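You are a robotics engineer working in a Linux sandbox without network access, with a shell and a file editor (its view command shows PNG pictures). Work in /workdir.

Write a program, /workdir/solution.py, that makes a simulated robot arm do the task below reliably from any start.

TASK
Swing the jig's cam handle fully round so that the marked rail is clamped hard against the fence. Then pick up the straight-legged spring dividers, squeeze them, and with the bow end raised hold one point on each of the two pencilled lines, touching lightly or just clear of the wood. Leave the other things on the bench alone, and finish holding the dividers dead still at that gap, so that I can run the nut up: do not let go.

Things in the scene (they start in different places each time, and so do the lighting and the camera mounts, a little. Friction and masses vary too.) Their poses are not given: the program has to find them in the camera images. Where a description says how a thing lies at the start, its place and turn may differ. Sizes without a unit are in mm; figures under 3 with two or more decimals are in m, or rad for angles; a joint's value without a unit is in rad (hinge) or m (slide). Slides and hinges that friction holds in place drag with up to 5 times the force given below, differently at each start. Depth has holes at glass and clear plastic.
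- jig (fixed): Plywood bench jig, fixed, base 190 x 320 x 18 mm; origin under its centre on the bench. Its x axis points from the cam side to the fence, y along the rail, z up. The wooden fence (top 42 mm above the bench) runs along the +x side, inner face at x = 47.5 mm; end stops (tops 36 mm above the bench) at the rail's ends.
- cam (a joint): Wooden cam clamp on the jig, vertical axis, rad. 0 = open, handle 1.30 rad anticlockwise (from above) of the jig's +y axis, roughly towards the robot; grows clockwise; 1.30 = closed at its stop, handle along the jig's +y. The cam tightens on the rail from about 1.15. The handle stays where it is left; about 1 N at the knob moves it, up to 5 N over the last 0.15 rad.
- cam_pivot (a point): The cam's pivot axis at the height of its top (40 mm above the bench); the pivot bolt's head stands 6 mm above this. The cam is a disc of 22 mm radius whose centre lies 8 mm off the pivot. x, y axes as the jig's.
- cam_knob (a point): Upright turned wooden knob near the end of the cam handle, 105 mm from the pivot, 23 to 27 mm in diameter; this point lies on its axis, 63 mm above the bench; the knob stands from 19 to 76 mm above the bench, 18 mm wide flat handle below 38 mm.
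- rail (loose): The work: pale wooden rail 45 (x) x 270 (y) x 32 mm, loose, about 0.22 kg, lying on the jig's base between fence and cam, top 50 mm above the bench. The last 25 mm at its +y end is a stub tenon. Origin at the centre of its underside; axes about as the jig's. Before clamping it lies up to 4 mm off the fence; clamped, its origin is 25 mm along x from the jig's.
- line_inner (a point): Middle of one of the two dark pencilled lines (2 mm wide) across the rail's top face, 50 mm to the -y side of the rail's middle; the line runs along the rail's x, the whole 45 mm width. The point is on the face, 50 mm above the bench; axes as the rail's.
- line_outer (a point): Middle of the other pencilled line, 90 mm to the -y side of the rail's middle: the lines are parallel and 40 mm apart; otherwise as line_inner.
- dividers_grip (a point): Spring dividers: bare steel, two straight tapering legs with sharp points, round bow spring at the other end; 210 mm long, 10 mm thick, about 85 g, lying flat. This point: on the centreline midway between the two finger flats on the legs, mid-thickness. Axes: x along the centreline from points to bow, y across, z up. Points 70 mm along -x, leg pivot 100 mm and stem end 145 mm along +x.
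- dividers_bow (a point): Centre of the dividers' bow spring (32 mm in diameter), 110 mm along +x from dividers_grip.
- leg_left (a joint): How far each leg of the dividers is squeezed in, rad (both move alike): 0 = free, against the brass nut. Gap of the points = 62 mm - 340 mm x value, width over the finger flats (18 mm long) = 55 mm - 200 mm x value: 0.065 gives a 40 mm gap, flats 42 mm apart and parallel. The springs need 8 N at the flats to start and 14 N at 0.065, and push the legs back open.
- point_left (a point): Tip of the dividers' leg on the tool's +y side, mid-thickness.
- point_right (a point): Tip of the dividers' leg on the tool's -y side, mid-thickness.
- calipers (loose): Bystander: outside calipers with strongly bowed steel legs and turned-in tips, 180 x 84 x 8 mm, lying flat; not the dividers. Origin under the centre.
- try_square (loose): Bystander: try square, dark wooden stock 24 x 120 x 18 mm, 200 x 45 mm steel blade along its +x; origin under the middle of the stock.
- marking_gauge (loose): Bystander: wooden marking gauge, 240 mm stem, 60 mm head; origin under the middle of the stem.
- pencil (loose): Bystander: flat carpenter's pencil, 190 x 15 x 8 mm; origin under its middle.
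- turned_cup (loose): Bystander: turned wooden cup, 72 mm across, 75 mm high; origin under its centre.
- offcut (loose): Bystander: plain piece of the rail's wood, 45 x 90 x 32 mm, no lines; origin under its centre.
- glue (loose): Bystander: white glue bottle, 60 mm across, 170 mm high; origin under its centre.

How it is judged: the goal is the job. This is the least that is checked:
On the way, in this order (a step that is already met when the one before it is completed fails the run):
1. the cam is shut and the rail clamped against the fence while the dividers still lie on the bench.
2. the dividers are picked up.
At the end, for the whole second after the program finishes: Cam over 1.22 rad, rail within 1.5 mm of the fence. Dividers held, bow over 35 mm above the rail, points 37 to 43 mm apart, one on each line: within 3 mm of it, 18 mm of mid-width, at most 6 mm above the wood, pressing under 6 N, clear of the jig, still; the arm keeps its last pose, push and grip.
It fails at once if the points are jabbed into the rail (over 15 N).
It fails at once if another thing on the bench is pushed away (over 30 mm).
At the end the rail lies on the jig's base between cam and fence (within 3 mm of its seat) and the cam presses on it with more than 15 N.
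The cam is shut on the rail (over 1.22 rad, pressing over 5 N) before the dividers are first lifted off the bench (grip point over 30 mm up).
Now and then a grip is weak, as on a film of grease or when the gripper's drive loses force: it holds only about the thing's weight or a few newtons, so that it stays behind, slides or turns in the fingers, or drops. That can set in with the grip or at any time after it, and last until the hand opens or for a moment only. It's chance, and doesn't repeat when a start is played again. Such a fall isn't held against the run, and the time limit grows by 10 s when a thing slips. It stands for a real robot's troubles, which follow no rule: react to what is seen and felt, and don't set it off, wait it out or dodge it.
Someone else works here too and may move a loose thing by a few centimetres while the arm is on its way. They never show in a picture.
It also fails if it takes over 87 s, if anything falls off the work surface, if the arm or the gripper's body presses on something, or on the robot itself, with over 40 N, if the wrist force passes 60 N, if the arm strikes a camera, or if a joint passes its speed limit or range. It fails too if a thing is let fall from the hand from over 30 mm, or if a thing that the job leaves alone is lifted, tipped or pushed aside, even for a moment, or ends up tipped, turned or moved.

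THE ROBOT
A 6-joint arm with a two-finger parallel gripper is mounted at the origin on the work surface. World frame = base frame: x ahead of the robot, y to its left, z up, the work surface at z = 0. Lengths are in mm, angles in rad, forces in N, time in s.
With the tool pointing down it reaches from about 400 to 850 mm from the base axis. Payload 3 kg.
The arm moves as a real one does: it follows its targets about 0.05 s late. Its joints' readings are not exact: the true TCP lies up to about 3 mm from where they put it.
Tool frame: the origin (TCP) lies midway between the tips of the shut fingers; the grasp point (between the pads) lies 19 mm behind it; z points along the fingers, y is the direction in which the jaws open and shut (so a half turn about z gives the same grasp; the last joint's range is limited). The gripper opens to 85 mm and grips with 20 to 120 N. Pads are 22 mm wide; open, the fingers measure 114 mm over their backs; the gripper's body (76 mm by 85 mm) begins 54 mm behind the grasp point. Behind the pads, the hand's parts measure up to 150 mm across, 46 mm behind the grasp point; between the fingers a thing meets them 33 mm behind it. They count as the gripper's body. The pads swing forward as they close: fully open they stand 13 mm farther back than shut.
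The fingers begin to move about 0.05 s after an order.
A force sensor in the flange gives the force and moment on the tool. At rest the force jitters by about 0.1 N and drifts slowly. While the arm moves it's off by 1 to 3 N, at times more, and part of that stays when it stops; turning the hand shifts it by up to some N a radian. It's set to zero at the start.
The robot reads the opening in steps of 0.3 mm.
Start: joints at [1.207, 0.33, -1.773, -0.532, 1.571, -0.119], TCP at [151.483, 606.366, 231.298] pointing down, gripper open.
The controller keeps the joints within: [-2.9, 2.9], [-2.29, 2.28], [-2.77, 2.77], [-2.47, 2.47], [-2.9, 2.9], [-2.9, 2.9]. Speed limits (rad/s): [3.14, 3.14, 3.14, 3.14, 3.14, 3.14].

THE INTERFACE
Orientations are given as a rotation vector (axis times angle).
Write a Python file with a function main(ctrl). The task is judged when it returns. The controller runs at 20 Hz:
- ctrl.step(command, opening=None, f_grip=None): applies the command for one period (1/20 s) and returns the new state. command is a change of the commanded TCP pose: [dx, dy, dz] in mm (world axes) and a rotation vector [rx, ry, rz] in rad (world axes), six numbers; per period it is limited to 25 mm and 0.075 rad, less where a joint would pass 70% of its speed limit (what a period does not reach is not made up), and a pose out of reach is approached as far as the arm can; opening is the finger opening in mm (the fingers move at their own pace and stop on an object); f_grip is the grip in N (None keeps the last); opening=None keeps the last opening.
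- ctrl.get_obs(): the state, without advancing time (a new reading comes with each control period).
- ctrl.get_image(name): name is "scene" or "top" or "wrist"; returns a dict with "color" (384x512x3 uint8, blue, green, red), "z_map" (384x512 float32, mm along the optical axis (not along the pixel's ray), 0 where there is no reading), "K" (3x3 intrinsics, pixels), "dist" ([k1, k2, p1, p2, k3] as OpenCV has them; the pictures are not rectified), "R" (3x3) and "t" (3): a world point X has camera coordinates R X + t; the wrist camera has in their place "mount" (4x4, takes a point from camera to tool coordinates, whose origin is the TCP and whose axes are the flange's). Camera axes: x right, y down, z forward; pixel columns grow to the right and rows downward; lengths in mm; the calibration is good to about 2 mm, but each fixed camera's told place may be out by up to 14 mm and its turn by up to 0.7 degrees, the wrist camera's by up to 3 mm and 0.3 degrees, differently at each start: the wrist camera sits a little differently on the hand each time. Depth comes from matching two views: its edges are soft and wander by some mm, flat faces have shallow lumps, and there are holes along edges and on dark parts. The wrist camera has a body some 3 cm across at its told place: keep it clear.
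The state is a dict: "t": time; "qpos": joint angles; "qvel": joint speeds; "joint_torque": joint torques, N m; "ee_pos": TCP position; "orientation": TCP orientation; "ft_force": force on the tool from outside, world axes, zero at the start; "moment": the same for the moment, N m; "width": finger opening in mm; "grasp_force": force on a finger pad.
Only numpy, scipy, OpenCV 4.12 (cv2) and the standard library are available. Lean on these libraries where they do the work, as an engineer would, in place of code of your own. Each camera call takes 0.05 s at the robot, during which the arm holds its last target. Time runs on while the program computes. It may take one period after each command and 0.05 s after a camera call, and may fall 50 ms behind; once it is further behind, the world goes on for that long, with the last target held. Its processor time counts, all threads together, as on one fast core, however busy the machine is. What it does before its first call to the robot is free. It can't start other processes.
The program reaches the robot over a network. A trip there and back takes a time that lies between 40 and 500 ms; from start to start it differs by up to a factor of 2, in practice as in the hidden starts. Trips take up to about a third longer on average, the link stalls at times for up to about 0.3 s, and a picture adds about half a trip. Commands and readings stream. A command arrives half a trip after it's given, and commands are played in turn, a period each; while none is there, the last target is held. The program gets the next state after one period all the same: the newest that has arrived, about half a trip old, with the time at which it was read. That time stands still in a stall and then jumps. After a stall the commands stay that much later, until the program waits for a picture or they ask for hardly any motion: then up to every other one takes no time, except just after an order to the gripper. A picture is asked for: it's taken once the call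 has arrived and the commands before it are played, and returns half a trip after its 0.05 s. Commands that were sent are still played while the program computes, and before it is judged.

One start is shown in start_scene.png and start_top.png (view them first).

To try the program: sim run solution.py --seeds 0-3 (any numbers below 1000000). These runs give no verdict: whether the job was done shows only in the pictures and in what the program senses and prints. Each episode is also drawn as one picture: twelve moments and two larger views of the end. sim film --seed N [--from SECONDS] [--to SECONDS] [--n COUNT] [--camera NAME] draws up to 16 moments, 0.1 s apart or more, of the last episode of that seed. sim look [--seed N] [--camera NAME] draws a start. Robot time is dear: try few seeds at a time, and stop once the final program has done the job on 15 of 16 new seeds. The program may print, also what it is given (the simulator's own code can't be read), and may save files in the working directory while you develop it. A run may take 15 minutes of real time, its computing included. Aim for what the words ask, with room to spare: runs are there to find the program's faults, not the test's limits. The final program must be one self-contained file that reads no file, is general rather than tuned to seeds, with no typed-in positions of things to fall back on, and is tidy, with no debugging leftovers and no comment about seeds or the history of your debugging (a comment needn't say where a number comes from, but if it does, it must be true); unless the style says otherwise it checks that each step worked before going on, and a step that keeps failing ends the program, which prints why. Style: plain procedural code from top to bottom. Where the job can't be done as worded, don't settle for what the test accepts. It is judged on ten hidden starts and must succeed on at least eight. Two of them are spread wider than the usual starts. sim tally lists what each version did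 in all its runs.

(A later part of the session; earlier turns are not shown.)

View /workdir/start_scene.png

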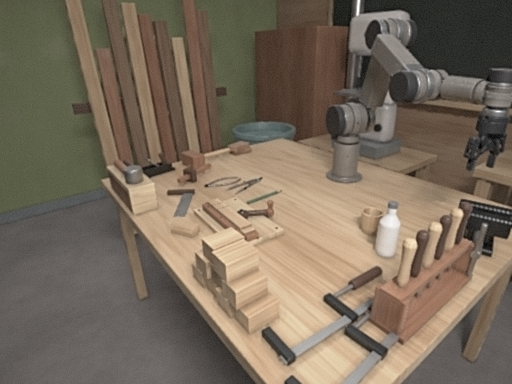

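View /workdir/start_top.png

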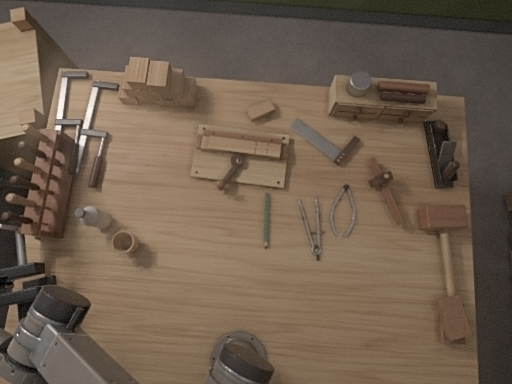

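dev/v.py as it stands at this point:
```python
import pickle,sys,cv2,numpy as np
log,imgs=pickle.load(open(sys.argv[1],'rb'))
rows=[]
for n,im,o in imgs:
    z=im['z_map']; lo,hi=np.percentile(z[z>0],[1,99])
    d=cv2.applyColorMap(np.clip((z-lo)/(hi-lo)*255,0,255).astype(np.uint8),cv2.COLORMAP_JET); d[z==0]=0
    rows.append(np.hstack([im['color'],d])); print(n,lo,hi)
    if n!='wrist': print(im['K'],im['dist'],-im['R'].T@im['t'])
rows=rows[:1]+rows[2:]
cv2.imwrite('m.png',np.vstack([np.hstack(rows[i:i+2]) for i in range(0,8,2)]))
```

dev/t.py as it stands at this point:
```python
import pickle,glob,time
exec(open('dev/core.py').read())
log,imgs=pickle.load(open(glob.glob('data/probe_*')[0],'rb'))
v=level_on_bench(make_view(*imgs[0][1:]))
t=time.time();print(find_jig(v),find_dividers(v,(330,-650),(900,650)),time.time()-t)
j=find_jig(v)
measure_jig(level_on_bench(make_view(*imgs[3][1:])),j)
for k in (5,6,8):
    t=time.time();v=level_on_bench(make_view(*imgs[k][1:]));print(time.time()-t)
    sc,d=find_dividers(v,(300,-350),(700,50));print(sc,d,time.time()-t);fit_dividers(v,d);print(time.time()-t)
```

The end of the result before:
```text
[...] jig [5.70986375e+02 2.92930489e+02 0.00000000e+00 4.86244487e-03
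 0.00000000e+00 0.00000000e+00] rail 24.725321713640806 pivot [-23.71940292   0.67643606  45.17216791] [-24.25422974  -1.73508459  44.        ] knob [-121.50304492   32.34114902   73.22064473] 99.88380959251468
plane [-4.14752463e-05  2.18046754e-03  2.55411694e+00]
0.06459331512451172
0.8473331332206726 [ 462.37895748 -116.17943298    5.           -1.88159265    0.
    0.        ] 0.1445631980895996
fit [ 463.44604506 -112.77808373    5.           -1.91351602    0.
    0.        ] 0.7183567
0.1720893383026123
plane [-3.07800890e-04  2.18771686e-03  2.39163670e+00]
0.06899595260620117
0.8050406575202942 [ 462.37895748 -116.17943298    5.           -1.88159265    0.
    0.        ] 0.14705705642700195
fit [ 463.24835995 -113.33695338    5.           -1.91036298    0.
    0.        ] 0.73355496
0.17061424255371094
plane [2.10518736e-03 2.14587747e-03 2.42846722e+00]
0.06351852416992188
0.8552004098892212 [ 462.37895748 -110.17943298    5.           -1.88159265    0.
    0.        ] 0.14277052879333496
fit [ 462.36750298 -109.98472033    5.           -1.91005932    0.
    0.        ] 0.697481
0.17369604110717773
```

```bash
cd /workdir; cat dev/core.py dev/m1.py dev/rec.py > dev/try.py; sim run dev/try.py --seeds 1
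```

```text
seed 1: stopped at 0.05 s: the program stopped with an error, or used up its computing time (0.05 s)
  peaks (forces smoothed over 0.04 s; joint_speed as a share of its limit): {'wrist_N': 0.01, 'joint_speed': 0.0}
  printed:
    Traceback (most recent call last):
      File "/workdir/dev/try.py", line 262, in main
        try: _main(r)
             ~~~~~^^^
      File "/workdir/dev/try.py", line 195, in main
        arm["target"]=read_pose(hold0(ctrl))
                                ~~~~~^^^^^^
      File "/workdir/dev/try.py", line 245, in hold0
        for i in range(6): s=ctrl.step(np.zeros(6))
                             ~~~~~~~~~^^^^^^^^^^^^^
      File "/workdir/dev/try.py", line 253, in step
        o=s.c.step(cmd,opening,f_grip); s.log.append((np.array(cmd),opening,o,arm['target'].copy()))
                                                                              ~~~^^^^^^^^^^
    KeyError: 'target'
    data/run_21537474.pkl
1 run
```

```bash
cd /workdir; sed -i "s/arm\['target'\].copy()))/np.array(arm.get('target',np.zeros(6)))))/" dev/rec.py; cat dev/core.py dev/m1.py dev/rec.py > dev/try.py; sim run dev/try.py --seeds 1
```

```text
seed 1: ran (37.2 s, 0.39 s of it while the program computed)
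  peaks (forces smoothed over 0.04 s; joint_speed as a share of its limit): {'wrist_N': 28.57, 'joint_speed': 0.48}
  printed:
    plane [-0.003  0.009 -8.664]
    jig 0.910477876663208
    [516.   112.     0.     0.08   0.     0.  ] 0.8014611601829529 [ 463.141 -261.774    5.      -1.462    0.       0.   ]
    plane [ 0.001 -0.     3.268]
    jig [522.972 106.591   0.      0.005   0.      0.   ] rail 24.500947107622874 pivot [-24.062  -1.265  45.295] [-23.224  -0.314  44.   ] knob [-105.416   62.231   73.291] 100.10901855970025
    angle 0.4000317074500359
    1.06 [-5.786 -3.805  0.644] 38.064 8.49
    1.08 [-5.    -3.392  1.878] 38.064 8.85
    1.1 [-5.146 -3.805  0.489] 38.064 8.5
    1.12 [-5.813 -2.188  0.705] 38.064 8.52
    1.124 [-5.857 -1.973  0.088] 38.064 6.86
    1.128 [-5.724 -2.277  0.765] 38.064 5.22
    1.132 [-5.727 -2.198  0.976] 38.064 4.06
    1.136 [-6.648 -2.666 -0.009] 38.064 3.67
    1.14 [-6.392 -2.808  0.044] 38.064 3.61
    1.144 [-5.692 -2.471 -1.667] 38.064 3.32
    1.148 [-4.846 -1.79  -2.61 ] 38.064 2.96
    1.152 [-4.2   -1.938 -2.936] 38.064 2.65
    1.156 [-3.101 -1.684 -2.374] 38.064 2.48
    1.16 [-2.466 -1.996 -2.499] 38.064 2.35
    1.164 [-2.504 -1.779 -3.234] 38.064 2.28
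    1.168 [-2.605 -1.6   -3.189] 38.064 2.36
    1.172 [-1.739 -1.086 -3.272] 38.064 2.28
    1.176 [-1.191 -0.966 -2.727] 38.064 2.28
    1.18 [-1.166 -1.166 -1.57 ] 38.064 2.3
    1.184 [-1.225 -0.737 -1.321] 38.064 2.28
    1.188 [-1.623 -0.808 -1.636] 38.064 2.36
    1.192 [-2.411 -1.191 -1.633] 38.064 2.4
    1.196 [-3.645 -1.909 -0.968] 38.064 2.31
    1.2 [-6.018 -2.647 -1.35 ] 38.064 2.17
    1.204 [-5.898 -2.296 -0.445] 38.064 1.99
    1.208 [-5.898 -1.909 -0.793] 38.064 1.89
    1.212 [-6.977 -1.963  0.166] 38.064 1.65
    1.216 [-6.468 -2.102  0.425] 38.064 1.59
    1.22 [-6.103 -1.948  0.64 ] 38.064 1.42
    1.224 [-6.786 -1.864  0.784] 38.064 1.35
    1.228 [-6.76  -2.589  1.328] 38.064 1.3
    1.232 [-5.591 -3.372  1.1  ] 38.064 1.26
    1.236 [-5.97  -2.759  0.63 ] 38.064 1.29
    1.24 [-6.141 -2.744 -0.078] 38.064 1.28
    1.244 [-6.167 -3.065 -0.087] 38.064 1.27
    1.248 [-5.908 -2.993 -0.552] 38.064 1.26
    1.252 [-5.446 -1.846  0.644] 38.064 1.26
    1.256 [-6.109 -1.738  0.486] 38.064 1.25
    1.26 [-5.714 -1.677  1.205] 38.064 1.26
    1.264 [-6.062 -1.239  0.841] 38.064 1.2
    1.268 [-6.154 -2.041  0.608] 38.064 1.26
    1.272 [-5.626 -1.557  0.177] 38.064 1.2
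    1.276 [-5.498 -2.242  0.896] 38.064 1.2
    1.28 [-6.276 -2.257  0.662] 38.064 1.26
    1.284 [-6.538 -1.87   1.495] 38.064 1.2
    1.288 [-6.858 -1.512  1.017] 38.064 1.2
    1.292 [-6.774 -2.498  0.139] 38.064 1.27
    1.296 [-6.529 -1.333 -0.002] 38.064 1.21
    1.3 [-6.684 -2.19   0.441] 38.064 1.21
    1.304 [-6.657 -2.509  0.602] 38.064 1.23
    1.308 [-6.537 -2.032  0.808] 38.064 1.29
    1.312 [-6.952 -2.661  1.056] 38.064 1.25
    1.316 [-7.544 -2.518  1.099] 38.064 1.32
    1.32 [-7.204 -1.965  0.976] 38.064 1.39
    1.324 [-7.807 -3.083  0.991] 38.064 1.29
    1.328 [-7.7   -2.721  1.025] 38.064 1.36
    1.332 [-7.854 -3.475  0.911] 38.064 1.37
    1.336 [-7.849 -3.84   1.037] 38.064 1.39
    1.34 [-8.018 -3.759  0.711] 38.064 1.46
    1.344 [-8.13  -3.979  1.804] 38.064 1.42
    1.348 [-7.794 -4.261  1.285] 38.064 1.38
    1.352 [-7.801 -4.316  1.072] 38.064 1.39
    1.356 [-8.612 -3.837  1.178] 38.064 1.41
    1.36 [-8.474 -4.251  1.861] 38.064 1.43
    1.364 [-8.113 -4.182  1.752] 38.064 1.44
    1.368 [-8.419 -4.334  1.862] 38.064 1.46
    1.372 [-8.762 -4.981  1.828] 38.064 1.53
    1.376 [-9.318 -5.123  1.596] 38.064 1.49
    1.38 [-8.585 -4.948  1.655] 38.064 1.5
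    1.384 [-8.902 -5.98   1.397] 38.064 1.52
    1.388 [-9.674 -5.146  1.382] 38.064 1.54
    1.392 [-9.39  -6.253  1.59 ] 38.064 1.55
    1.396 [-8.62  -5.852  2.602] 38.064 1.57
    1.4 [-9.586 -5.65   2.275] 38.064 1.58
    1.404 [-9.197 -5.264  2.317] 38.064 1.72
    1.408 [-9.403 -5.627  2.145] 38.064 1.67
    1.412 [-9.743 -5.891  2.43 ] 38.064 1.7
    1.416 [-10.077  -6.437   2.679] 38.064 1.71
    1.42 [-10.602  -7.04    2.284] 38.064 1.73
    [-5.065 11.494  2.127] 38.064
    [-5.572 11.919  2.577] 38.064
    [-5.117 11.904  3.024] 38.064
    [-5.092 11.327  2.931] 38.064
    [-5.165 11.304  2.932] 38.064
    [-5.017 11.41   3.049] 38.064
    plane [ 0.001 -0.     3.465]
    jig [523.564 105.695   0.      0.004   0.      0.   ] rail 25.579172262903217 pivot [-24.913  -0.218  45.426] [-23.655   0.128  44.   ] knob [-24.065 102.951  73.053] 102.99254427932053
    angle 1.3285033688902352
    plane [0.001 0.    2.823]
    0.8997011780738831 [ 468.283 -268.547    5.      -1.462    0.       0.   ]
    fit [ 466.866 -266.669    5.      -1.476    0.       0.   ] 0.7530204
    plane [0.001 0.001 2.377]
    fit [ 466.797 -266.6      5.      -1.475    0.       0.   ] 0.6881478
    -0.3 0.73 [ 0.149 -0.029 -0.138]
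    -0.6 0.72 [-0.03  -0.028 -0.191]
    -0.9 0.72 [ 0.369  0.245 -0.327]
    -1.2 0.53 [-0.074  0.21  -0.37 ]
    -1.5 0.21 [0.513 0.04  0.875]
    -1.8 -0.22 [ 0.428 -0.74   0.936]
    -2.1 -0.64 [ 0.089 -0.653  0.921]
    -2.4 -1.1 [ 0.245 -0.741  1.633]
    -2.7 -1.37 [-0.454 -0.928  1.134]
    -3.0 -1.44 [-0.117 -1.292  1.346]
    -3.3 -1.72 [-0.096 -0.875  0.973]
    -3.6 -2.11 [-0.06  -1.256  0.233]
    -3.9 -2.44 [-0.128 -0.562  0.509]
    -4.2 -2.65 [ 0.206 -0.306  0.9  ]
    -4.5 -3.02 [-0.25  -0.473  0.949]
    -4.8 -3.33 [ 0.376 -0.811  0.791]
    -5.1 -3.7 [ 0.398 -0.799 -0.091]
    -5.4 -3.96 [ 0.918 -0.484  0.396]
    -5.7 -4.31 [ 0.667 -0.502  0.178]
    -6.0 -4.62 [0.399 0.103 0.642]
    -6.3 -4.92 [ 0.043 -0.052  0.585]
    -6.6 -5.17 [-0.064 -0.131  0.921]
    -6.9 -5.52 [ 0.079 -0.078  0.978]
    -7.2 -5.81 [-0.683  0.517  3.794]
    66.0 66.14399999999999 6.761252947035246 [-8.501  5.012 14.767]
    65.0 66.14399999999999 11.39278615009971 [-13.928   9.697  23.919]
    64.0 66.14399999999999 11.983550145523623 [-15.525  10.801  25.004]
    63.0 66.14399999999999 0.0 [-0.848  0.497  1.31 ]
    62.0 64.896 16.23160677147098 [-10.071   6.372  33.427]
    61.0 64.27199999999999 7.926654710281582 [-8.692  4.367 16.193]
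    60.0 62.712 12.113921120180748 [-14.579   3.987  25.548]
    59.0 62.087999999999994 3.936612600328857 [-8.457 -1.693  8.44 ]
    58.0 60.839999999999996 9.944881803821772 [-14.771  -1.198  19.116]
    57.0 59.903999999999996 10.460065121005755 [-13.465  -1.009  19.753]
    56.0 59.28 4.053451287327334 [-6.179 -2.745  9.047]
    55.0 58.032000000000004 4.036322847241536 [-7.333 -2.597  8.406]
    54.0 56.784 9.030073037138209 [-14.14   -1.342  17.326]
    53.0 56.160000000000004 3.9813288789264334 [-7.553 -2.671  7.194]
    52.0 54.912 15.577921092062752 [-15.112  -0.662  18.751]
    51.0 54.288 11.412768077170767 [-7.559 -2.207  7.588]
    50.0 53.04 15.895625147131796 [-14.764  -0.497  18.247]
    49.0 51.791999999999994 15.957795200009741 [-14.451  -0.012  17.238]
    48.0 50.856 16.039004412419615 [-13.698  -0.317  16.18 ]
    47.0 49.92 16.18287943456849 [-13.332  -0.076  16.111]
    46.0 48.984 16.347048877067056 [-12.741  -0.083  15.429]
    45.0 48.048 16.56157145218458 [-12.707   0.732  15.274]
    44.0 47.424 13.408300643786788 [-6.216 -1.448  5.213]
    43.0 45.864000000000004 16.988201862150163 [-11.255   0.078  13.458]
    42.0 44.928 17.346626514654417 [-10.571   0.401  12.855]
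    43.992 17.560492141469695 [-9.859  0.722 12.1  ]
    43.056 17.86404516755522 [-8.918  0.264 11.161]
    42.431999999999995 15.941173386527225 [-4.497 -0.637  5.309]
    42.431999999999995 16.00129645841662 [-4.579 -0.536  5.649]
    42.431999999999995 15.997204423765652 [-4.945 -0.805  5.52 ]
    42.431999999999995 16.005577415926382 [-4.892 -0.597  5.4  ]
    42.431999999999995 16.00713976251427 [-4.827 -0.737  5.599]
    42.431999999999995 16.007366362027824 [-4.813 -0.452  5.755]
    42.431999999999995 16.005310207838193 [-4.827 -0.515  5.601]
    42.431999999999995 16.00634759059176 [-4.854 -0.838  5.712]
    42.431999999999995 16.00666211277712 [-4.797 -0.455  5.412]
    42.431999999999995 16.008179218042642 [-4.834 -0.653  5.661]
    8.0 [-0.014  0.187 -0.048] [-0.002  0.008  0.002] 42.12 13.430667221546173
    7.75 [ 0.123 -0.007 -0.009] [0.01  0.005 0.002] 42.12 13.430702537298203
    7.5 [-0.288  0.015 -0.132] [ 0.001  0.011 -0.006] 42.12 13.430687338113785
    7.25 [-0.025  0.096  0.022] [-0.003  0.02  -0.003] 42.12 13.430276066064835
    7.0 [-0.681  0.169  0.181] [-0.     0.016 -0.017] 42.12 13.424786478281021
    6.75 [-0.288  0.218  0.348] [-0.001 -0.004 -0.001] 42.12 13.427578657865524
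    6.5 [-0.869  0.184 -0.483] [ 0.008  0.008 -0.006] 42.12 13.432330191135406
    6.25 [-1.09   0.054  0.12 ] [ 0.001  0.021 -0.004] 42.12 13.434595316648483
    6.0 [ 0.001 -0.087  0.604] [-0.007 -0.024 -0.006] 42.12 13.439585566520691
    5.75 [-1.098  0.031  0.214] [-0.003  0.015 -0.002] 42.12 13.429780304431915
    5.5 [-0.738  0.224 -0.276] [-0.002  0.02  -0.011] 42.12 13.427107483148575
    5.25 [-0.475  0.28  -0.23 ] [0.005 0.014 0.003] 42.12 13.430924713611603
    5.0 [-0.653  0.232 -0.071] [0.004 0.014 0.007] 42.12 13.430057913064957
    4.75 [-0.142 -0.044  0.135] [ 0.005  0.009 -0.003] 42.12 13.428356498479843
    4.5 [-0.623  0.097 -0.149] [-0.002  0.022 -0.011] 42.12 13.428910821676254
    4.25 [-0.636 -0.314 -0.182] [ 0.007  0.018 -0.008] 42.12 13.430205881595612
    4.0 [-0.563 -0.101 -0.141] [ 0.007  0.016 -0.007] 42.12 13.42965692281723
    3.75 [-0.778 -0.105  0.25 ] [-0.009  0.011 -0.005] 42.12 13.429411053657532
    3.5 [-0.699 -0.208  0.182] [-0.004  0.01  -0.005] 42.12 13.429487943649292
    3.25 [-0.847 -0.128  0.341] [-0.009  0.019 -0.013] 42.12 13.429476767778397
    3.0 [-1.289  0.076  0.126] [ 0.004  0.027 -0.005] 42.12 13.43231588602066
    2.75 [-0.235  0.37  -0.319] [0.009 0.014 0.   ] 42.12 13.433246165513992
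    2.5 [0.676 0.083 0.369] [-0.006 -0.041 -0.001] 42.12 13.435886800289154
    2.25 [ 0.121 -0.263 -0.098] [ 0.005  0.004 -0.002] 42.12 13.424763679504395
    2.0 [-0.368 -0.06   0.156] [ 0.     0.008 -0.001] 42.12 13.430987298488617
    1.75 [-0.767 -0.496  0.116] [-0.001  0.022 -0.011] 42.12 13.428786545991898
    1.5 [-0.941 -0.495  0.271] [-0.005  0.025 -0.008] 42.12 13.428643494844437
    1.25 [-0.903 -0.45   0.035] [ 0.003  0.021 -0.014] 42.12 13.42886969447136
    1.0 [-1.658 -0.164  0.415] [-0.009  0.066 -0.02 ] 42.12 13.42583566904068
    0.75 [-0.982 -0.334  0.276] [ 0.001  0.006 -0.015] 42.12 13.432491570711136
    0.5 [-0.778 -0.795  0.359] [-0.005  0.019 -0.008] 42.12 13.43301460146904
    0.25 [-0.589 -0.801 -0.072] [-0.004  0.016 -0.018] 42.12 13.43316525220871
    0.0 [-0.661 -0.487 -0.091] [ 0.003  0.006 -0.012] 42.12 13.437104970216751
    -0.25 [ 0.389 -0.743  0.156] [-0.007  0.018 -0.013] 42.12 13.401124477386475
    -0.5 [ 0.064 -0.75   0.018] [-0.01   0.013 -0.013] 42.12 13.400435149669647
    -0.75 [ 0.052 -0.604  0.297] [-0.008  0.025 -0.009] 42.12 13.40075746178627
    -1.0 [-0.383 -0.806  0.882] [-0.014  0.087 -0.02 ] 42.12 13.420582115650177
    -1.25 [-0.535 -0.778  0.521] [-0.009  0.047 -0.014] 42.12 13.415646851062775
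    -1.5 [-0.499 -0.739  0.896] [-0.008  0.067 -0.013] 42.12 13.423729240894318
    -1.75 [-0.538 -0.954  1.201] [-0.014  0.083 -0.019] 42.12 13.422582149505615
    -2.0 [-0.135 -0.33   1.197] [-0.008 -0.002 -0.013] 42.12 13.424792736768723
    -2.25 [-0.153 -0.708  1.703] [-0.009 -0.029 -0.007] 42.12 13.41671884059906
    -2.5 [-0.241 -0.555  1.714] [-0.006 -0.015 -0.01 ] 42.12 13.416309803724289
    -2.75 [-0.424 -0.511  1.606] [-0.007 -0.018 -0.01 ] 42.12 13.416667878627777
    -3.0 [-1.015 -0.201  1.845] [ 0.003  0.099 -0.004] 42.12 13.378381133079529
    -3.25 [-0.361 -0.475  2.088] [-0.017  0.045 -0.009] 42.12 13.374083340168
    -3.5 [-0.522 -0.156  1.94 ] [-0.005  0.03  -0.013] 42.12 13.45647007226944
    -3.75 [ 0.321 -0.358  2.566] [ 0.01 -0.04 -0.  ] 42.12 13.344654142856598
    -4.0 [-0.356  0.031  1.471] [ 0.035 -0.014 -0.015] 42.12 13.328796029090881
    -4.25 [-0.376 -0.509  1.369] [ 0.02   0.012 -0.021] 42.12 13.354188948869705
    -4.5 [-0.817 -0.511  1.429] [ 0.021  0.024 -0.021] 42.12 13.372560292482376
    -4.75 [-1.043 -0.436  1.72 ] [ 0.021  0.026 -0.015] 42.12 13.2414311170578
    data/run_21542986.pkl
seed 1 drawn, picture: /workdir/pics/film_3_1.png
1 run
```

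```bash
cd /workdir; cat > dev/v.py <<'E'
import pickle,sys,cv2,numpy as np
log,imgs=pickle.load(open(sys.argv[1],'rb'))
idx=eval(sys.argv[2]) if len(sys.argv)>2 else range(len(imgs))
rows=[]
for i in idx:
    n,im,o=imgs[i]; c=im['color'].copy(); cv2.putText(c,'%d t=%.1f w=%.1f'%(i,o['t'],o['width']),(5,20),0,.6,(0,255,255),2); rows.append(c)
    if len(sys.argv)>3:
        z=im['z_map']; d=cv2.applyColorMap(np.clip((z-110)/100*255,0,255).astype(np.uint8),cv2.COLORMAP_TURBO); d[z==0]=0; rows.append(d)
while len(rows)%4: rows.append(0*rows[0])
cv2.imwrite('m.png',np.vstack([np.hstack(rows[i:i+4]) for i in range(0,len(rows),4)]))
E
python3 dev/v.py data/run_21542986.pkl 'range(1,17)'; cp m.png m2.png; python3 dev/v.py data/run_21542986.pkl '[6,8,9,10,11,13]' d
```

View /workdir/m2.png

View /workdir/m.png

View /workdir/pics/film_3_1.png

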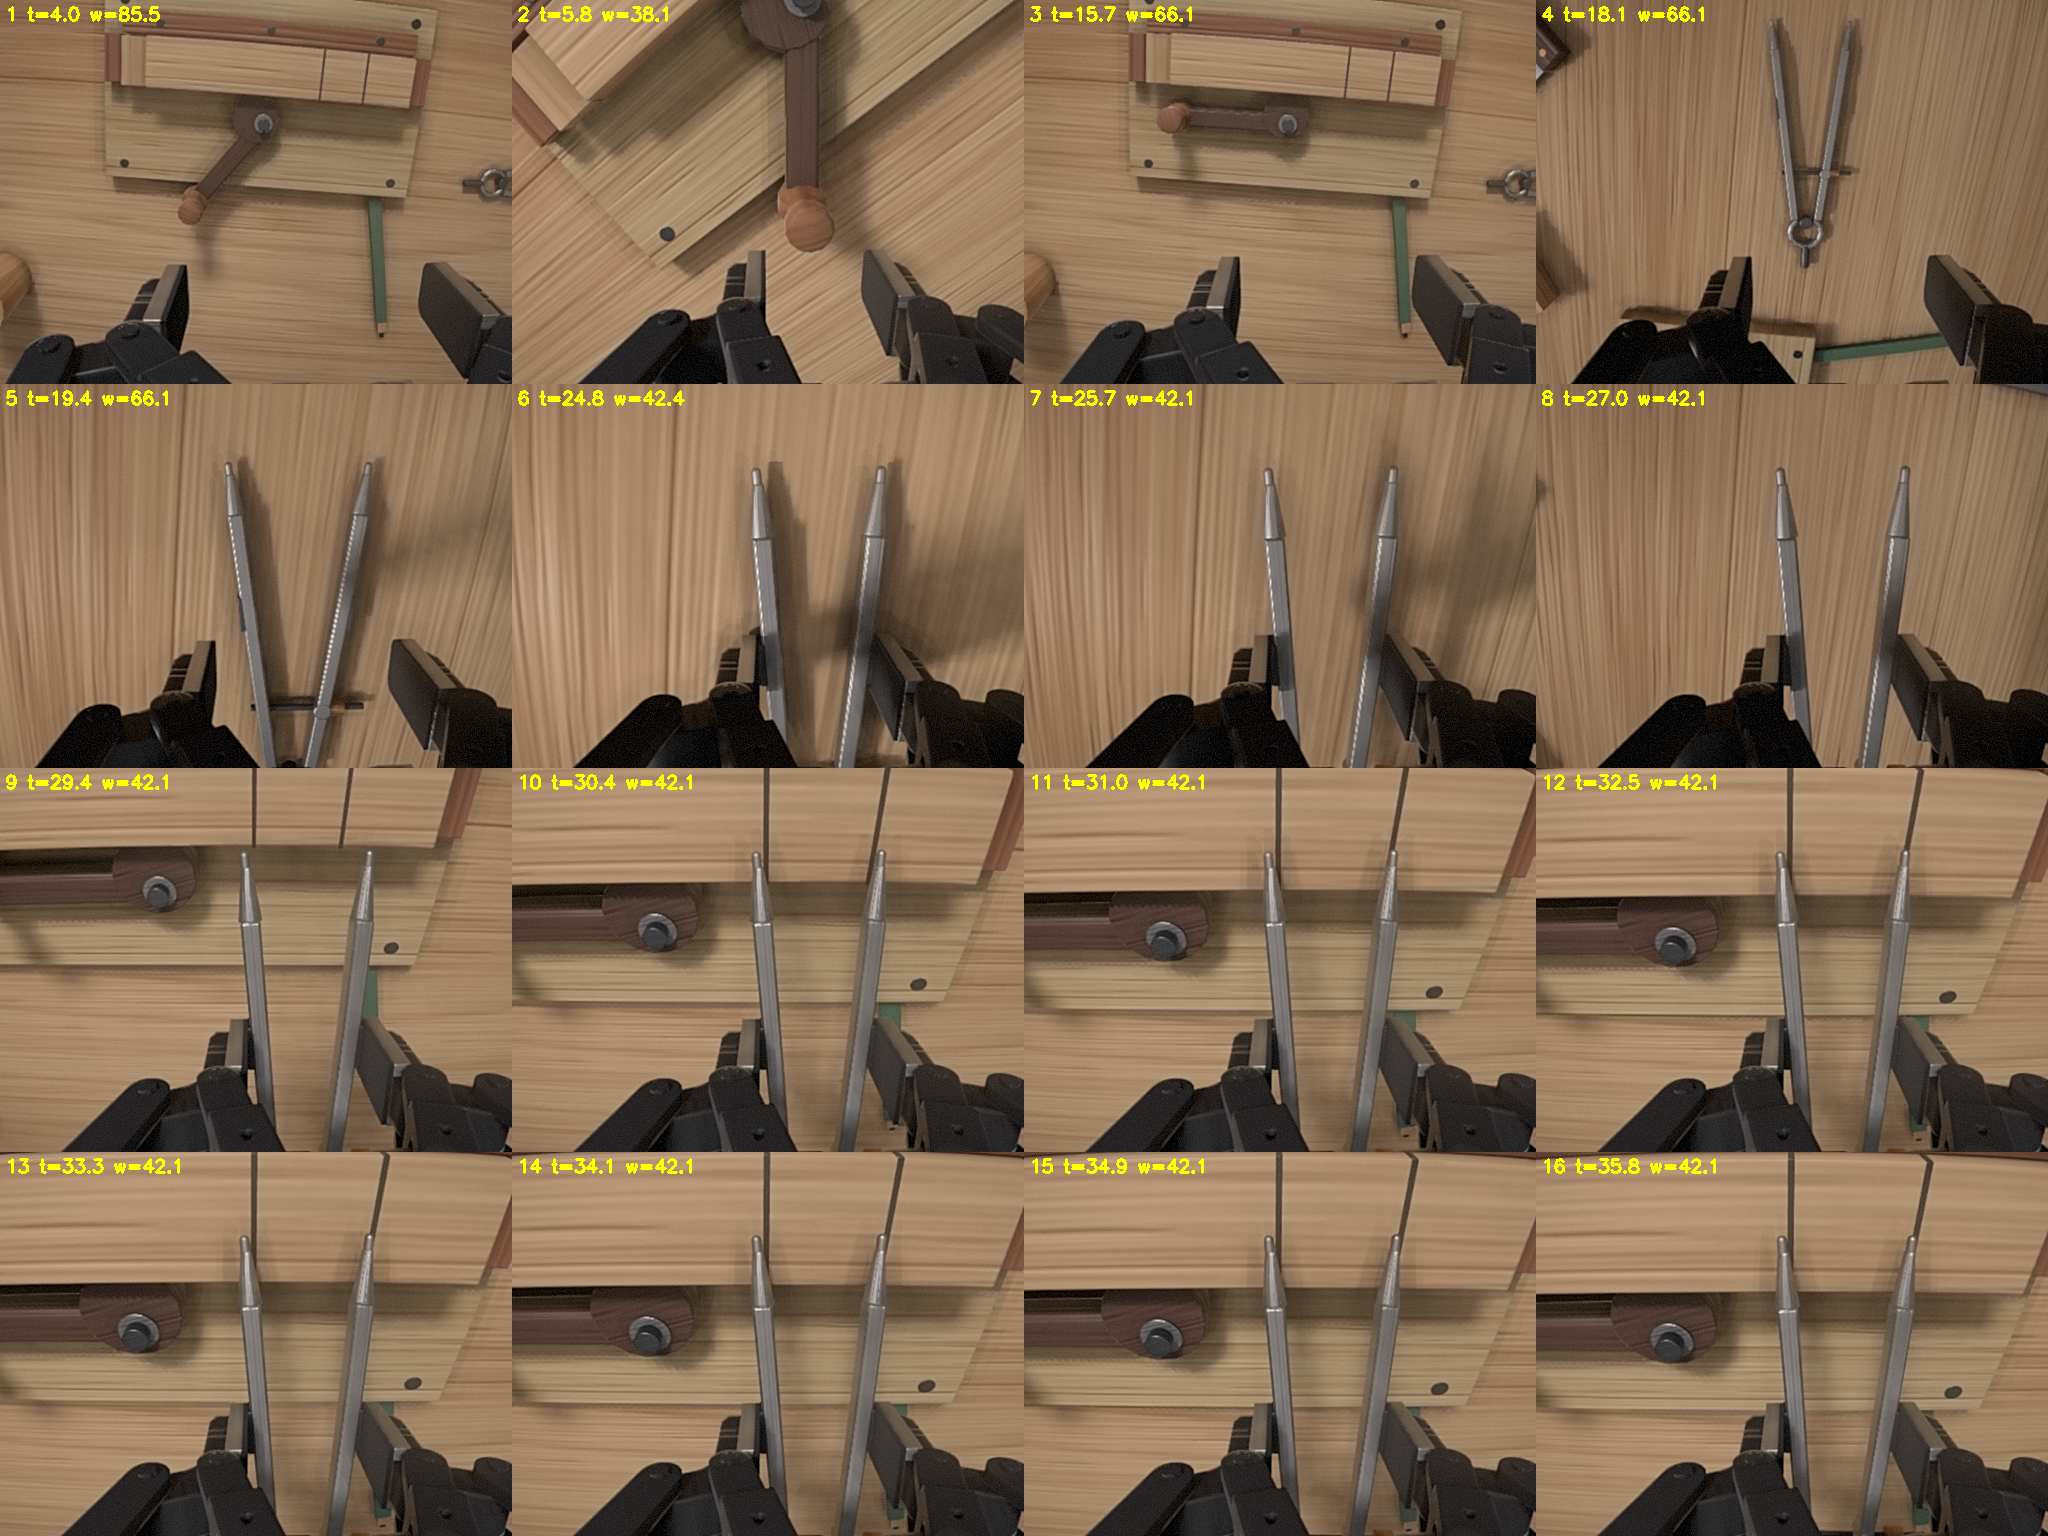

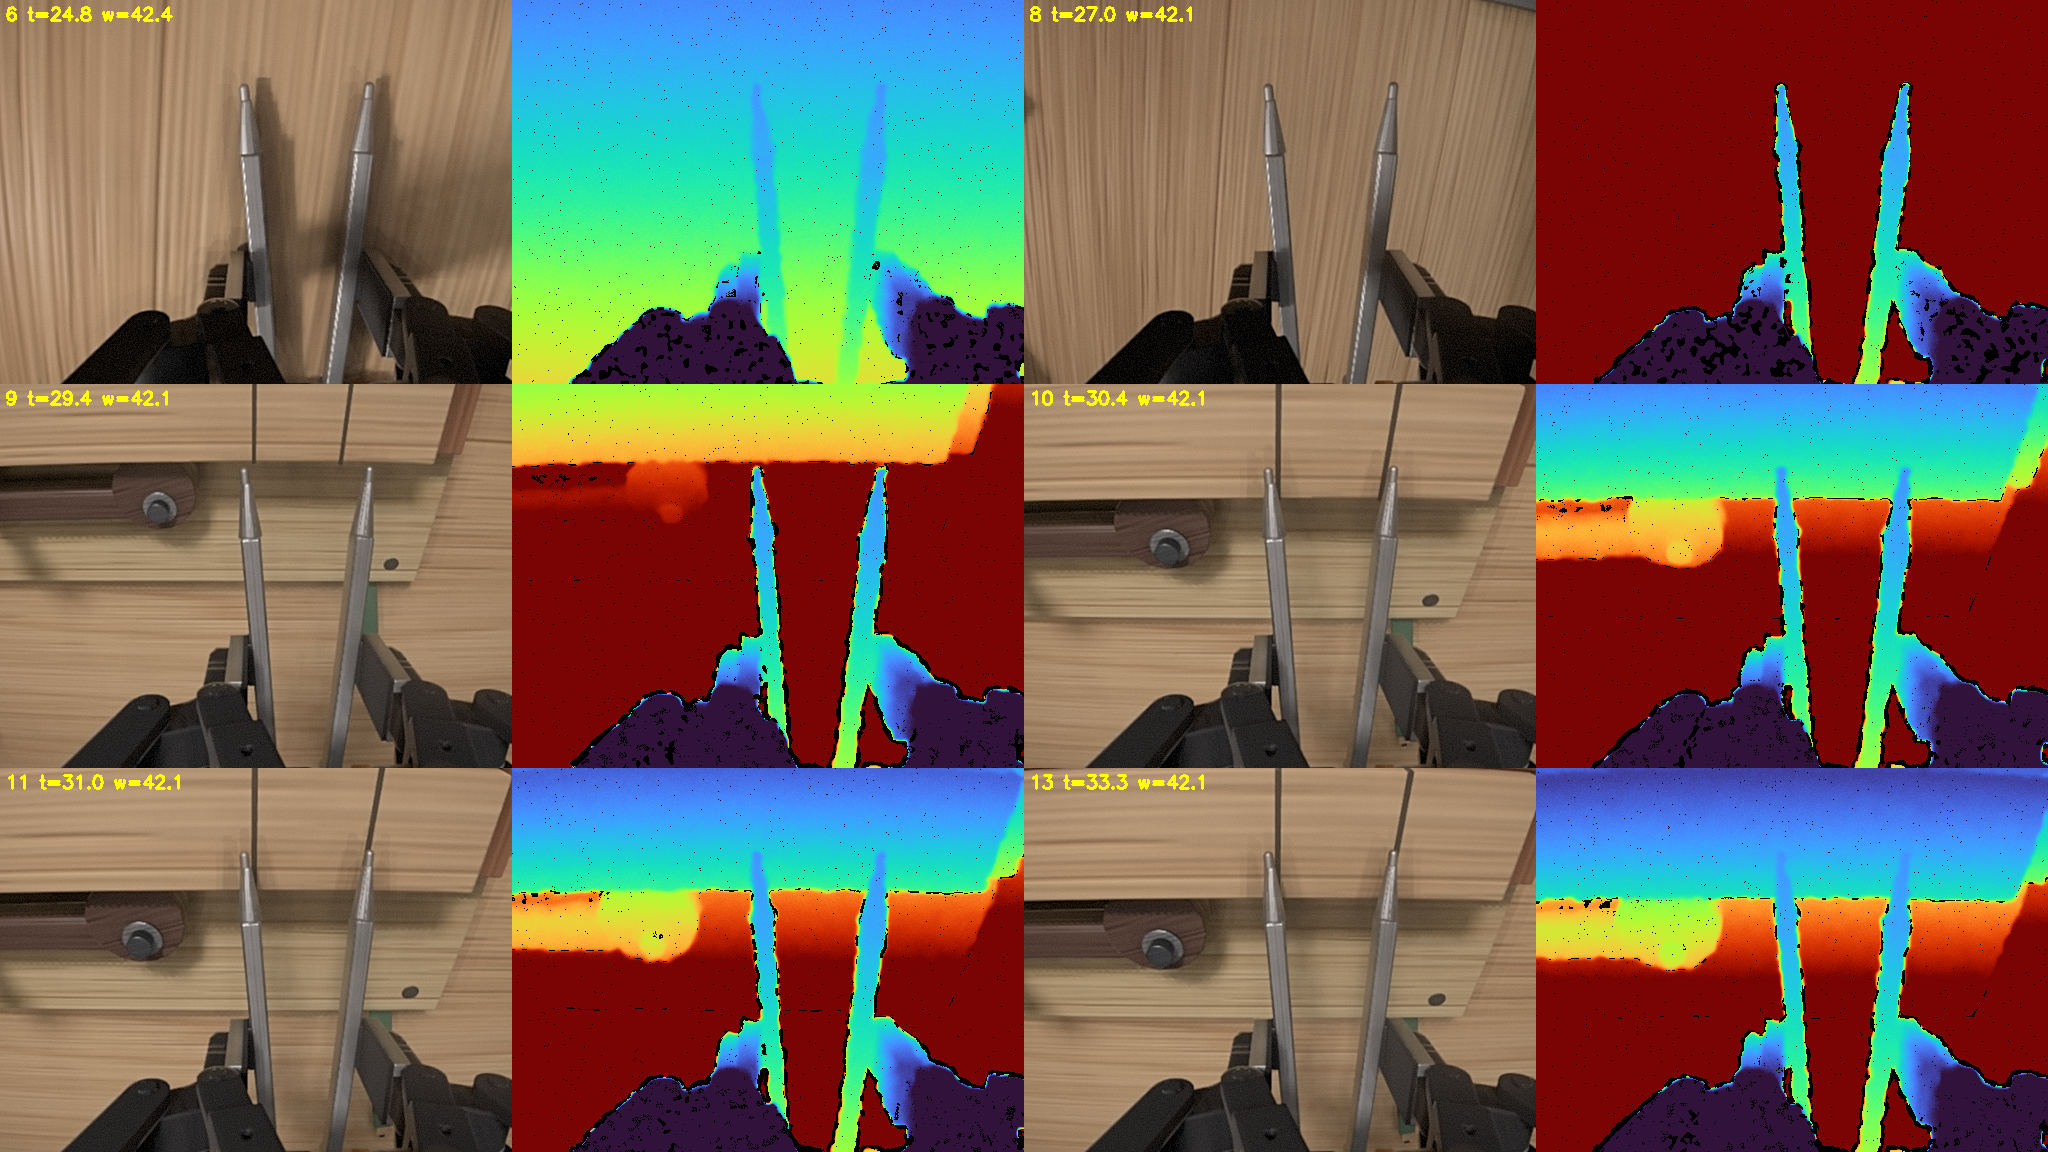

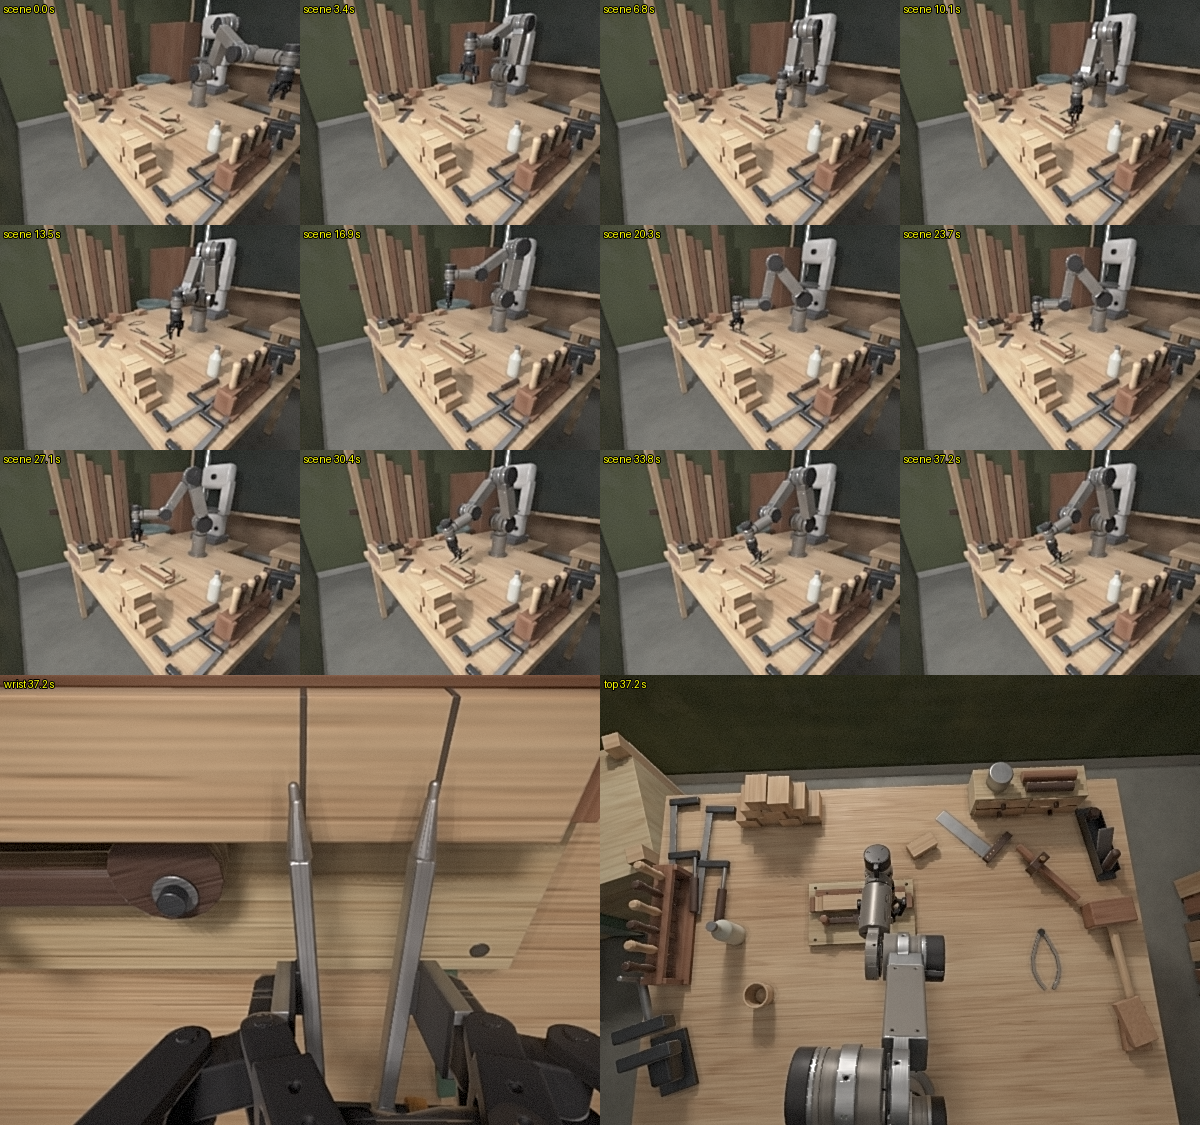

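```bash
cd /workdir; cat > dev/t.py <<'E'
import pickle,glob,time
exec(open('dev/core.py').read())
np.set_printoptions(precision=2,suppress=True,linewidth=150)
log,imgs=pickle.load(open('data/run_21542986.pkl','rb'))
for k in (5,6,10):
    v=make_view(*imgs[k][1:])
    if k<10: v=level_on_bench(v)
    hand=read_pose(imgs[k][2]); print(hand)
    m=cv2.erode((v['steel']>.4).astype(np.uint8),np.ones((3,3)))>0
    P=to_local(hand,v['cloud'][m&np.isfinite(v['depth'])]); 
    if k<10: P[:,2]+=hand[2]
    P=P[P[:,2]<16]
    for x in range(-80,72,6) if k==5 else range(14,72,4):
        r=[]
        for sg in (1,-1):
            q=P[(abs(P[:,0]-x)<2)&(P[:,1]*sg>3)&(abs(P[:,1])<40)]
            if len(q)>3: r+=[*np.percentile(q[:,1],[2,98]),*np.percentile(q[:,2],[50,85])]
        print(x,np.array(r))
jig=flat_pose(523.564,105.695,0,.004)
out=[]
for k in (3,10,13):
    v=make_view(*imgs[k][1:]); L=to_local(jig,v['cloud'].reshape(-1,3)); q=L[(L[:,0]>28)&(L[:,0]<40)&(abs(L[:,1]+70)<30)]; z=np.median(q[:,2]); print(z)
    g=grid((-30,-120),(60,-20),.2,z); out.append(np.nan_to_num(sample(v,v['grey'],to_world(jig,g.reshape(-1,3)).reshape(g.shape)))[::-1,::-1])
cv2.imwrite('m.png',np.hstack(out).astype(np.uint8))
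E
python3 dev/t.py
```

View /workdir/m.png

```text
plane [0.   0.   2.38]
[ 466.91 -266.19   45.22   -1.48   -0.     -0.  ]
-80 [  9.43  14.76   9.41  10.08 -15.18  -9.18   9.55  10.19]
-74 [ 10.05  15.34   9.5   10.19 -16.08 -10.09   9.34  10.12]
-68 [ 10.68  16.06   9.64  10.32 -17.09 -10.85   9.5   10.32]
-62 [ 11.33  17.39   9.59  10.22 -17.43 -11.52   9.28  10.08]
-56 [ 12.46  18.16   9.6   10.17 -18.8  -11.9    9.64  10.41]
-50 [ 12.49  19.24   9.4   10.19 -18.68 -11.59   9.68  10.27]
-44 [ 13.65  19.76   9.43  10.04 -20.07 -13.4    9.24   9.97]
-38 [ 14.64  20.45   9.17  10.25 -21.69 -14.34   9.13   9.8 ]
-32 [ 15.24  21.3    9.25  10.15 -22.06 -15.16   9.5   10.27]
-26 [ 16.18  21.93   9.28  10.   -22.37 -15.82   9.52  10.21]
-20 [ 16.87  22.9    9.33  10.17 -22.87 -17.09   9.32  10.19]
-14 [ 17.37  23.75   9.11   9.9  -23.75 -17.24   9.46  10.27]
-8 [ 18.35  25.13   9.59  10.13 -25.15 -17.99   9.62  10.41]
-2 [ 19.33  26.78   9.5   10.16 -26.82 -18.8    9.36  10.18]
4 [ 20.29  27.33   9.52  10.21 -26.52 -19.53   9.4   10.08]
10 [ 20.77  26.9    9.64  10.28 -26.73 -20.2    9.43  10.12]
16 [ 21.69  27.43   9.75  10.53 -26.62 -21.13   9.57  10.23]
22 [ 22.14  28.27   9.43  10.35 -27.77 -21.61   9.63  10.26]
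28 [ 23.04  29.03   9.49  10.1  -28.49 -22.54   9.51  10.07]
34 [ 23.92  29.84   9.65  10.33 -29.18 -23.07   9.44  10.16]
40 [ 24.76  30.21   9.71  10.38 -30.25 -23.68   9.72  10.37]
46 [ 25.6   31.57   9.36  10.25 -30.9  -24.49   9.35  10.19]
52 [ 26.86  31.5    8.02   8.9  -30.52 -25.46   7.91   8.68]
58 [ 27.79  31.84   7.2    8.03 -31.09 -26.82   6.98   7.74]
64 [ 29.5   31.77   6.48   7.07 -31.35 -28.73   6.24   6.88]
70 [ 31.21  32.08   6.28   6.85 -31.2  -29.56   5.38   6.72]
plane [0.   0.   2.19]
[ 467.94 -267.83   -0.98   -1.48   -0.      0.  ]
14 [ 16.24  21.95   9.46  10.11 -18.49 -12.49   9.67  10.41]
18 [ 16.58  22.28   9.73  10.32 -18.42 -12.66   9.58  10.21]
22 [ 16.98  22.63   9.58  10.28 -19.   -12.55   9.48  10.19]
26 [ 17.02  22.99   9.34  10.11 -19.13 -12.74   9.43  10.09]
30 [ 17.44  23.31   9.48  10.09 -18.97 -12.79   9.53  10.16]
34 [ 17.79  23.69   9.44  10.03 -19.38 -12.82   9.57  10.19]
38 [ 18.08  23.96   9.27   9.97 -19.16 -12.96   9.62  10.27]
42 [ 18.47  24.27   9.44  10.13 -19.23 -13.09   9.68  10.27]
46 [ 18.86  24.57   8.84   9.83 -19.27 -13.12   9.23   9.9 ]
50 [ 19.49  24.61   7.58   8.26 -18.98 -13.47   7.94   8.79]
54 [ 19.84  24.53   7.16   7.9  -19.08 -14.24   7.28   8.06]
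58 [ 20.71  24.5    6.53   7.37 -18.87 -15.14   7.     7.71]
62 [ 21.49  24.13   6.41   7.02 -18.58 -15.98   6.31   7.15]
66 [ 22.79  24.48   5.66   6.4  -18.64 -16.6    5.96   6.58]
70 [-18.35 -17.27   5.61   6.58]
[482.23  35.92  87.32   0.     0.4    0.  ]
14 [ 16.75  21.39  12.73  13.45 -20.37 -12.45  13.15  14.01]
18 [ 17.    21.74  12.95  13.64 -20.5  -12.61  12.99  13.68]
22 [ 17.44  22.45  12.79  13.54 -19.53 -12.56  12.79  13.58]
26 [ 17.54  22.46  12.7   13.24 -18.92 -12.61  13.06  13.67]
30 [ 17.95  22.76  13.07  13.73 -19.33 -12.89  13.02  13.66]
34 [ 18.28  23.19  12.83  13.42 -19.19 -13.31  13.04  13.7 ]
38 [ 18.57  23.4   12.78  13.54 -18.67 -13.2   13.15  13.78]
42 [ 18.99  23.71  13.18  13.76 -18.88 -13.31  13.17  13.85]
46 [ 19.01  24.04  12.4   13.34 -18.9  -13.47  12.9   13.78]
50 [ 19.67  24.42  11.31  11.94 -21.06 -13.57  11.34  12.27]
54 [ 20.31  24.41  10.76  11.48 -20.39 -14.41  10.99  11.74]
58 [ 20.99  24.51  10.19  11.33 -20.67 -15.17  10.4   11.28]
62 [ 21.32  23.62   9.79  10.6  -18.72 -15.58   9.83  10.75]
66 [ 22.59  23.96   9.27  10.3  -18.53 -16.42   9.47  10.26]
70 [ 23.58  23.94   8.88   9.51 -18.84 -17.15   8.42   9.82]
53.19223980461416
52.63456183730224
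52.77638500195496
```

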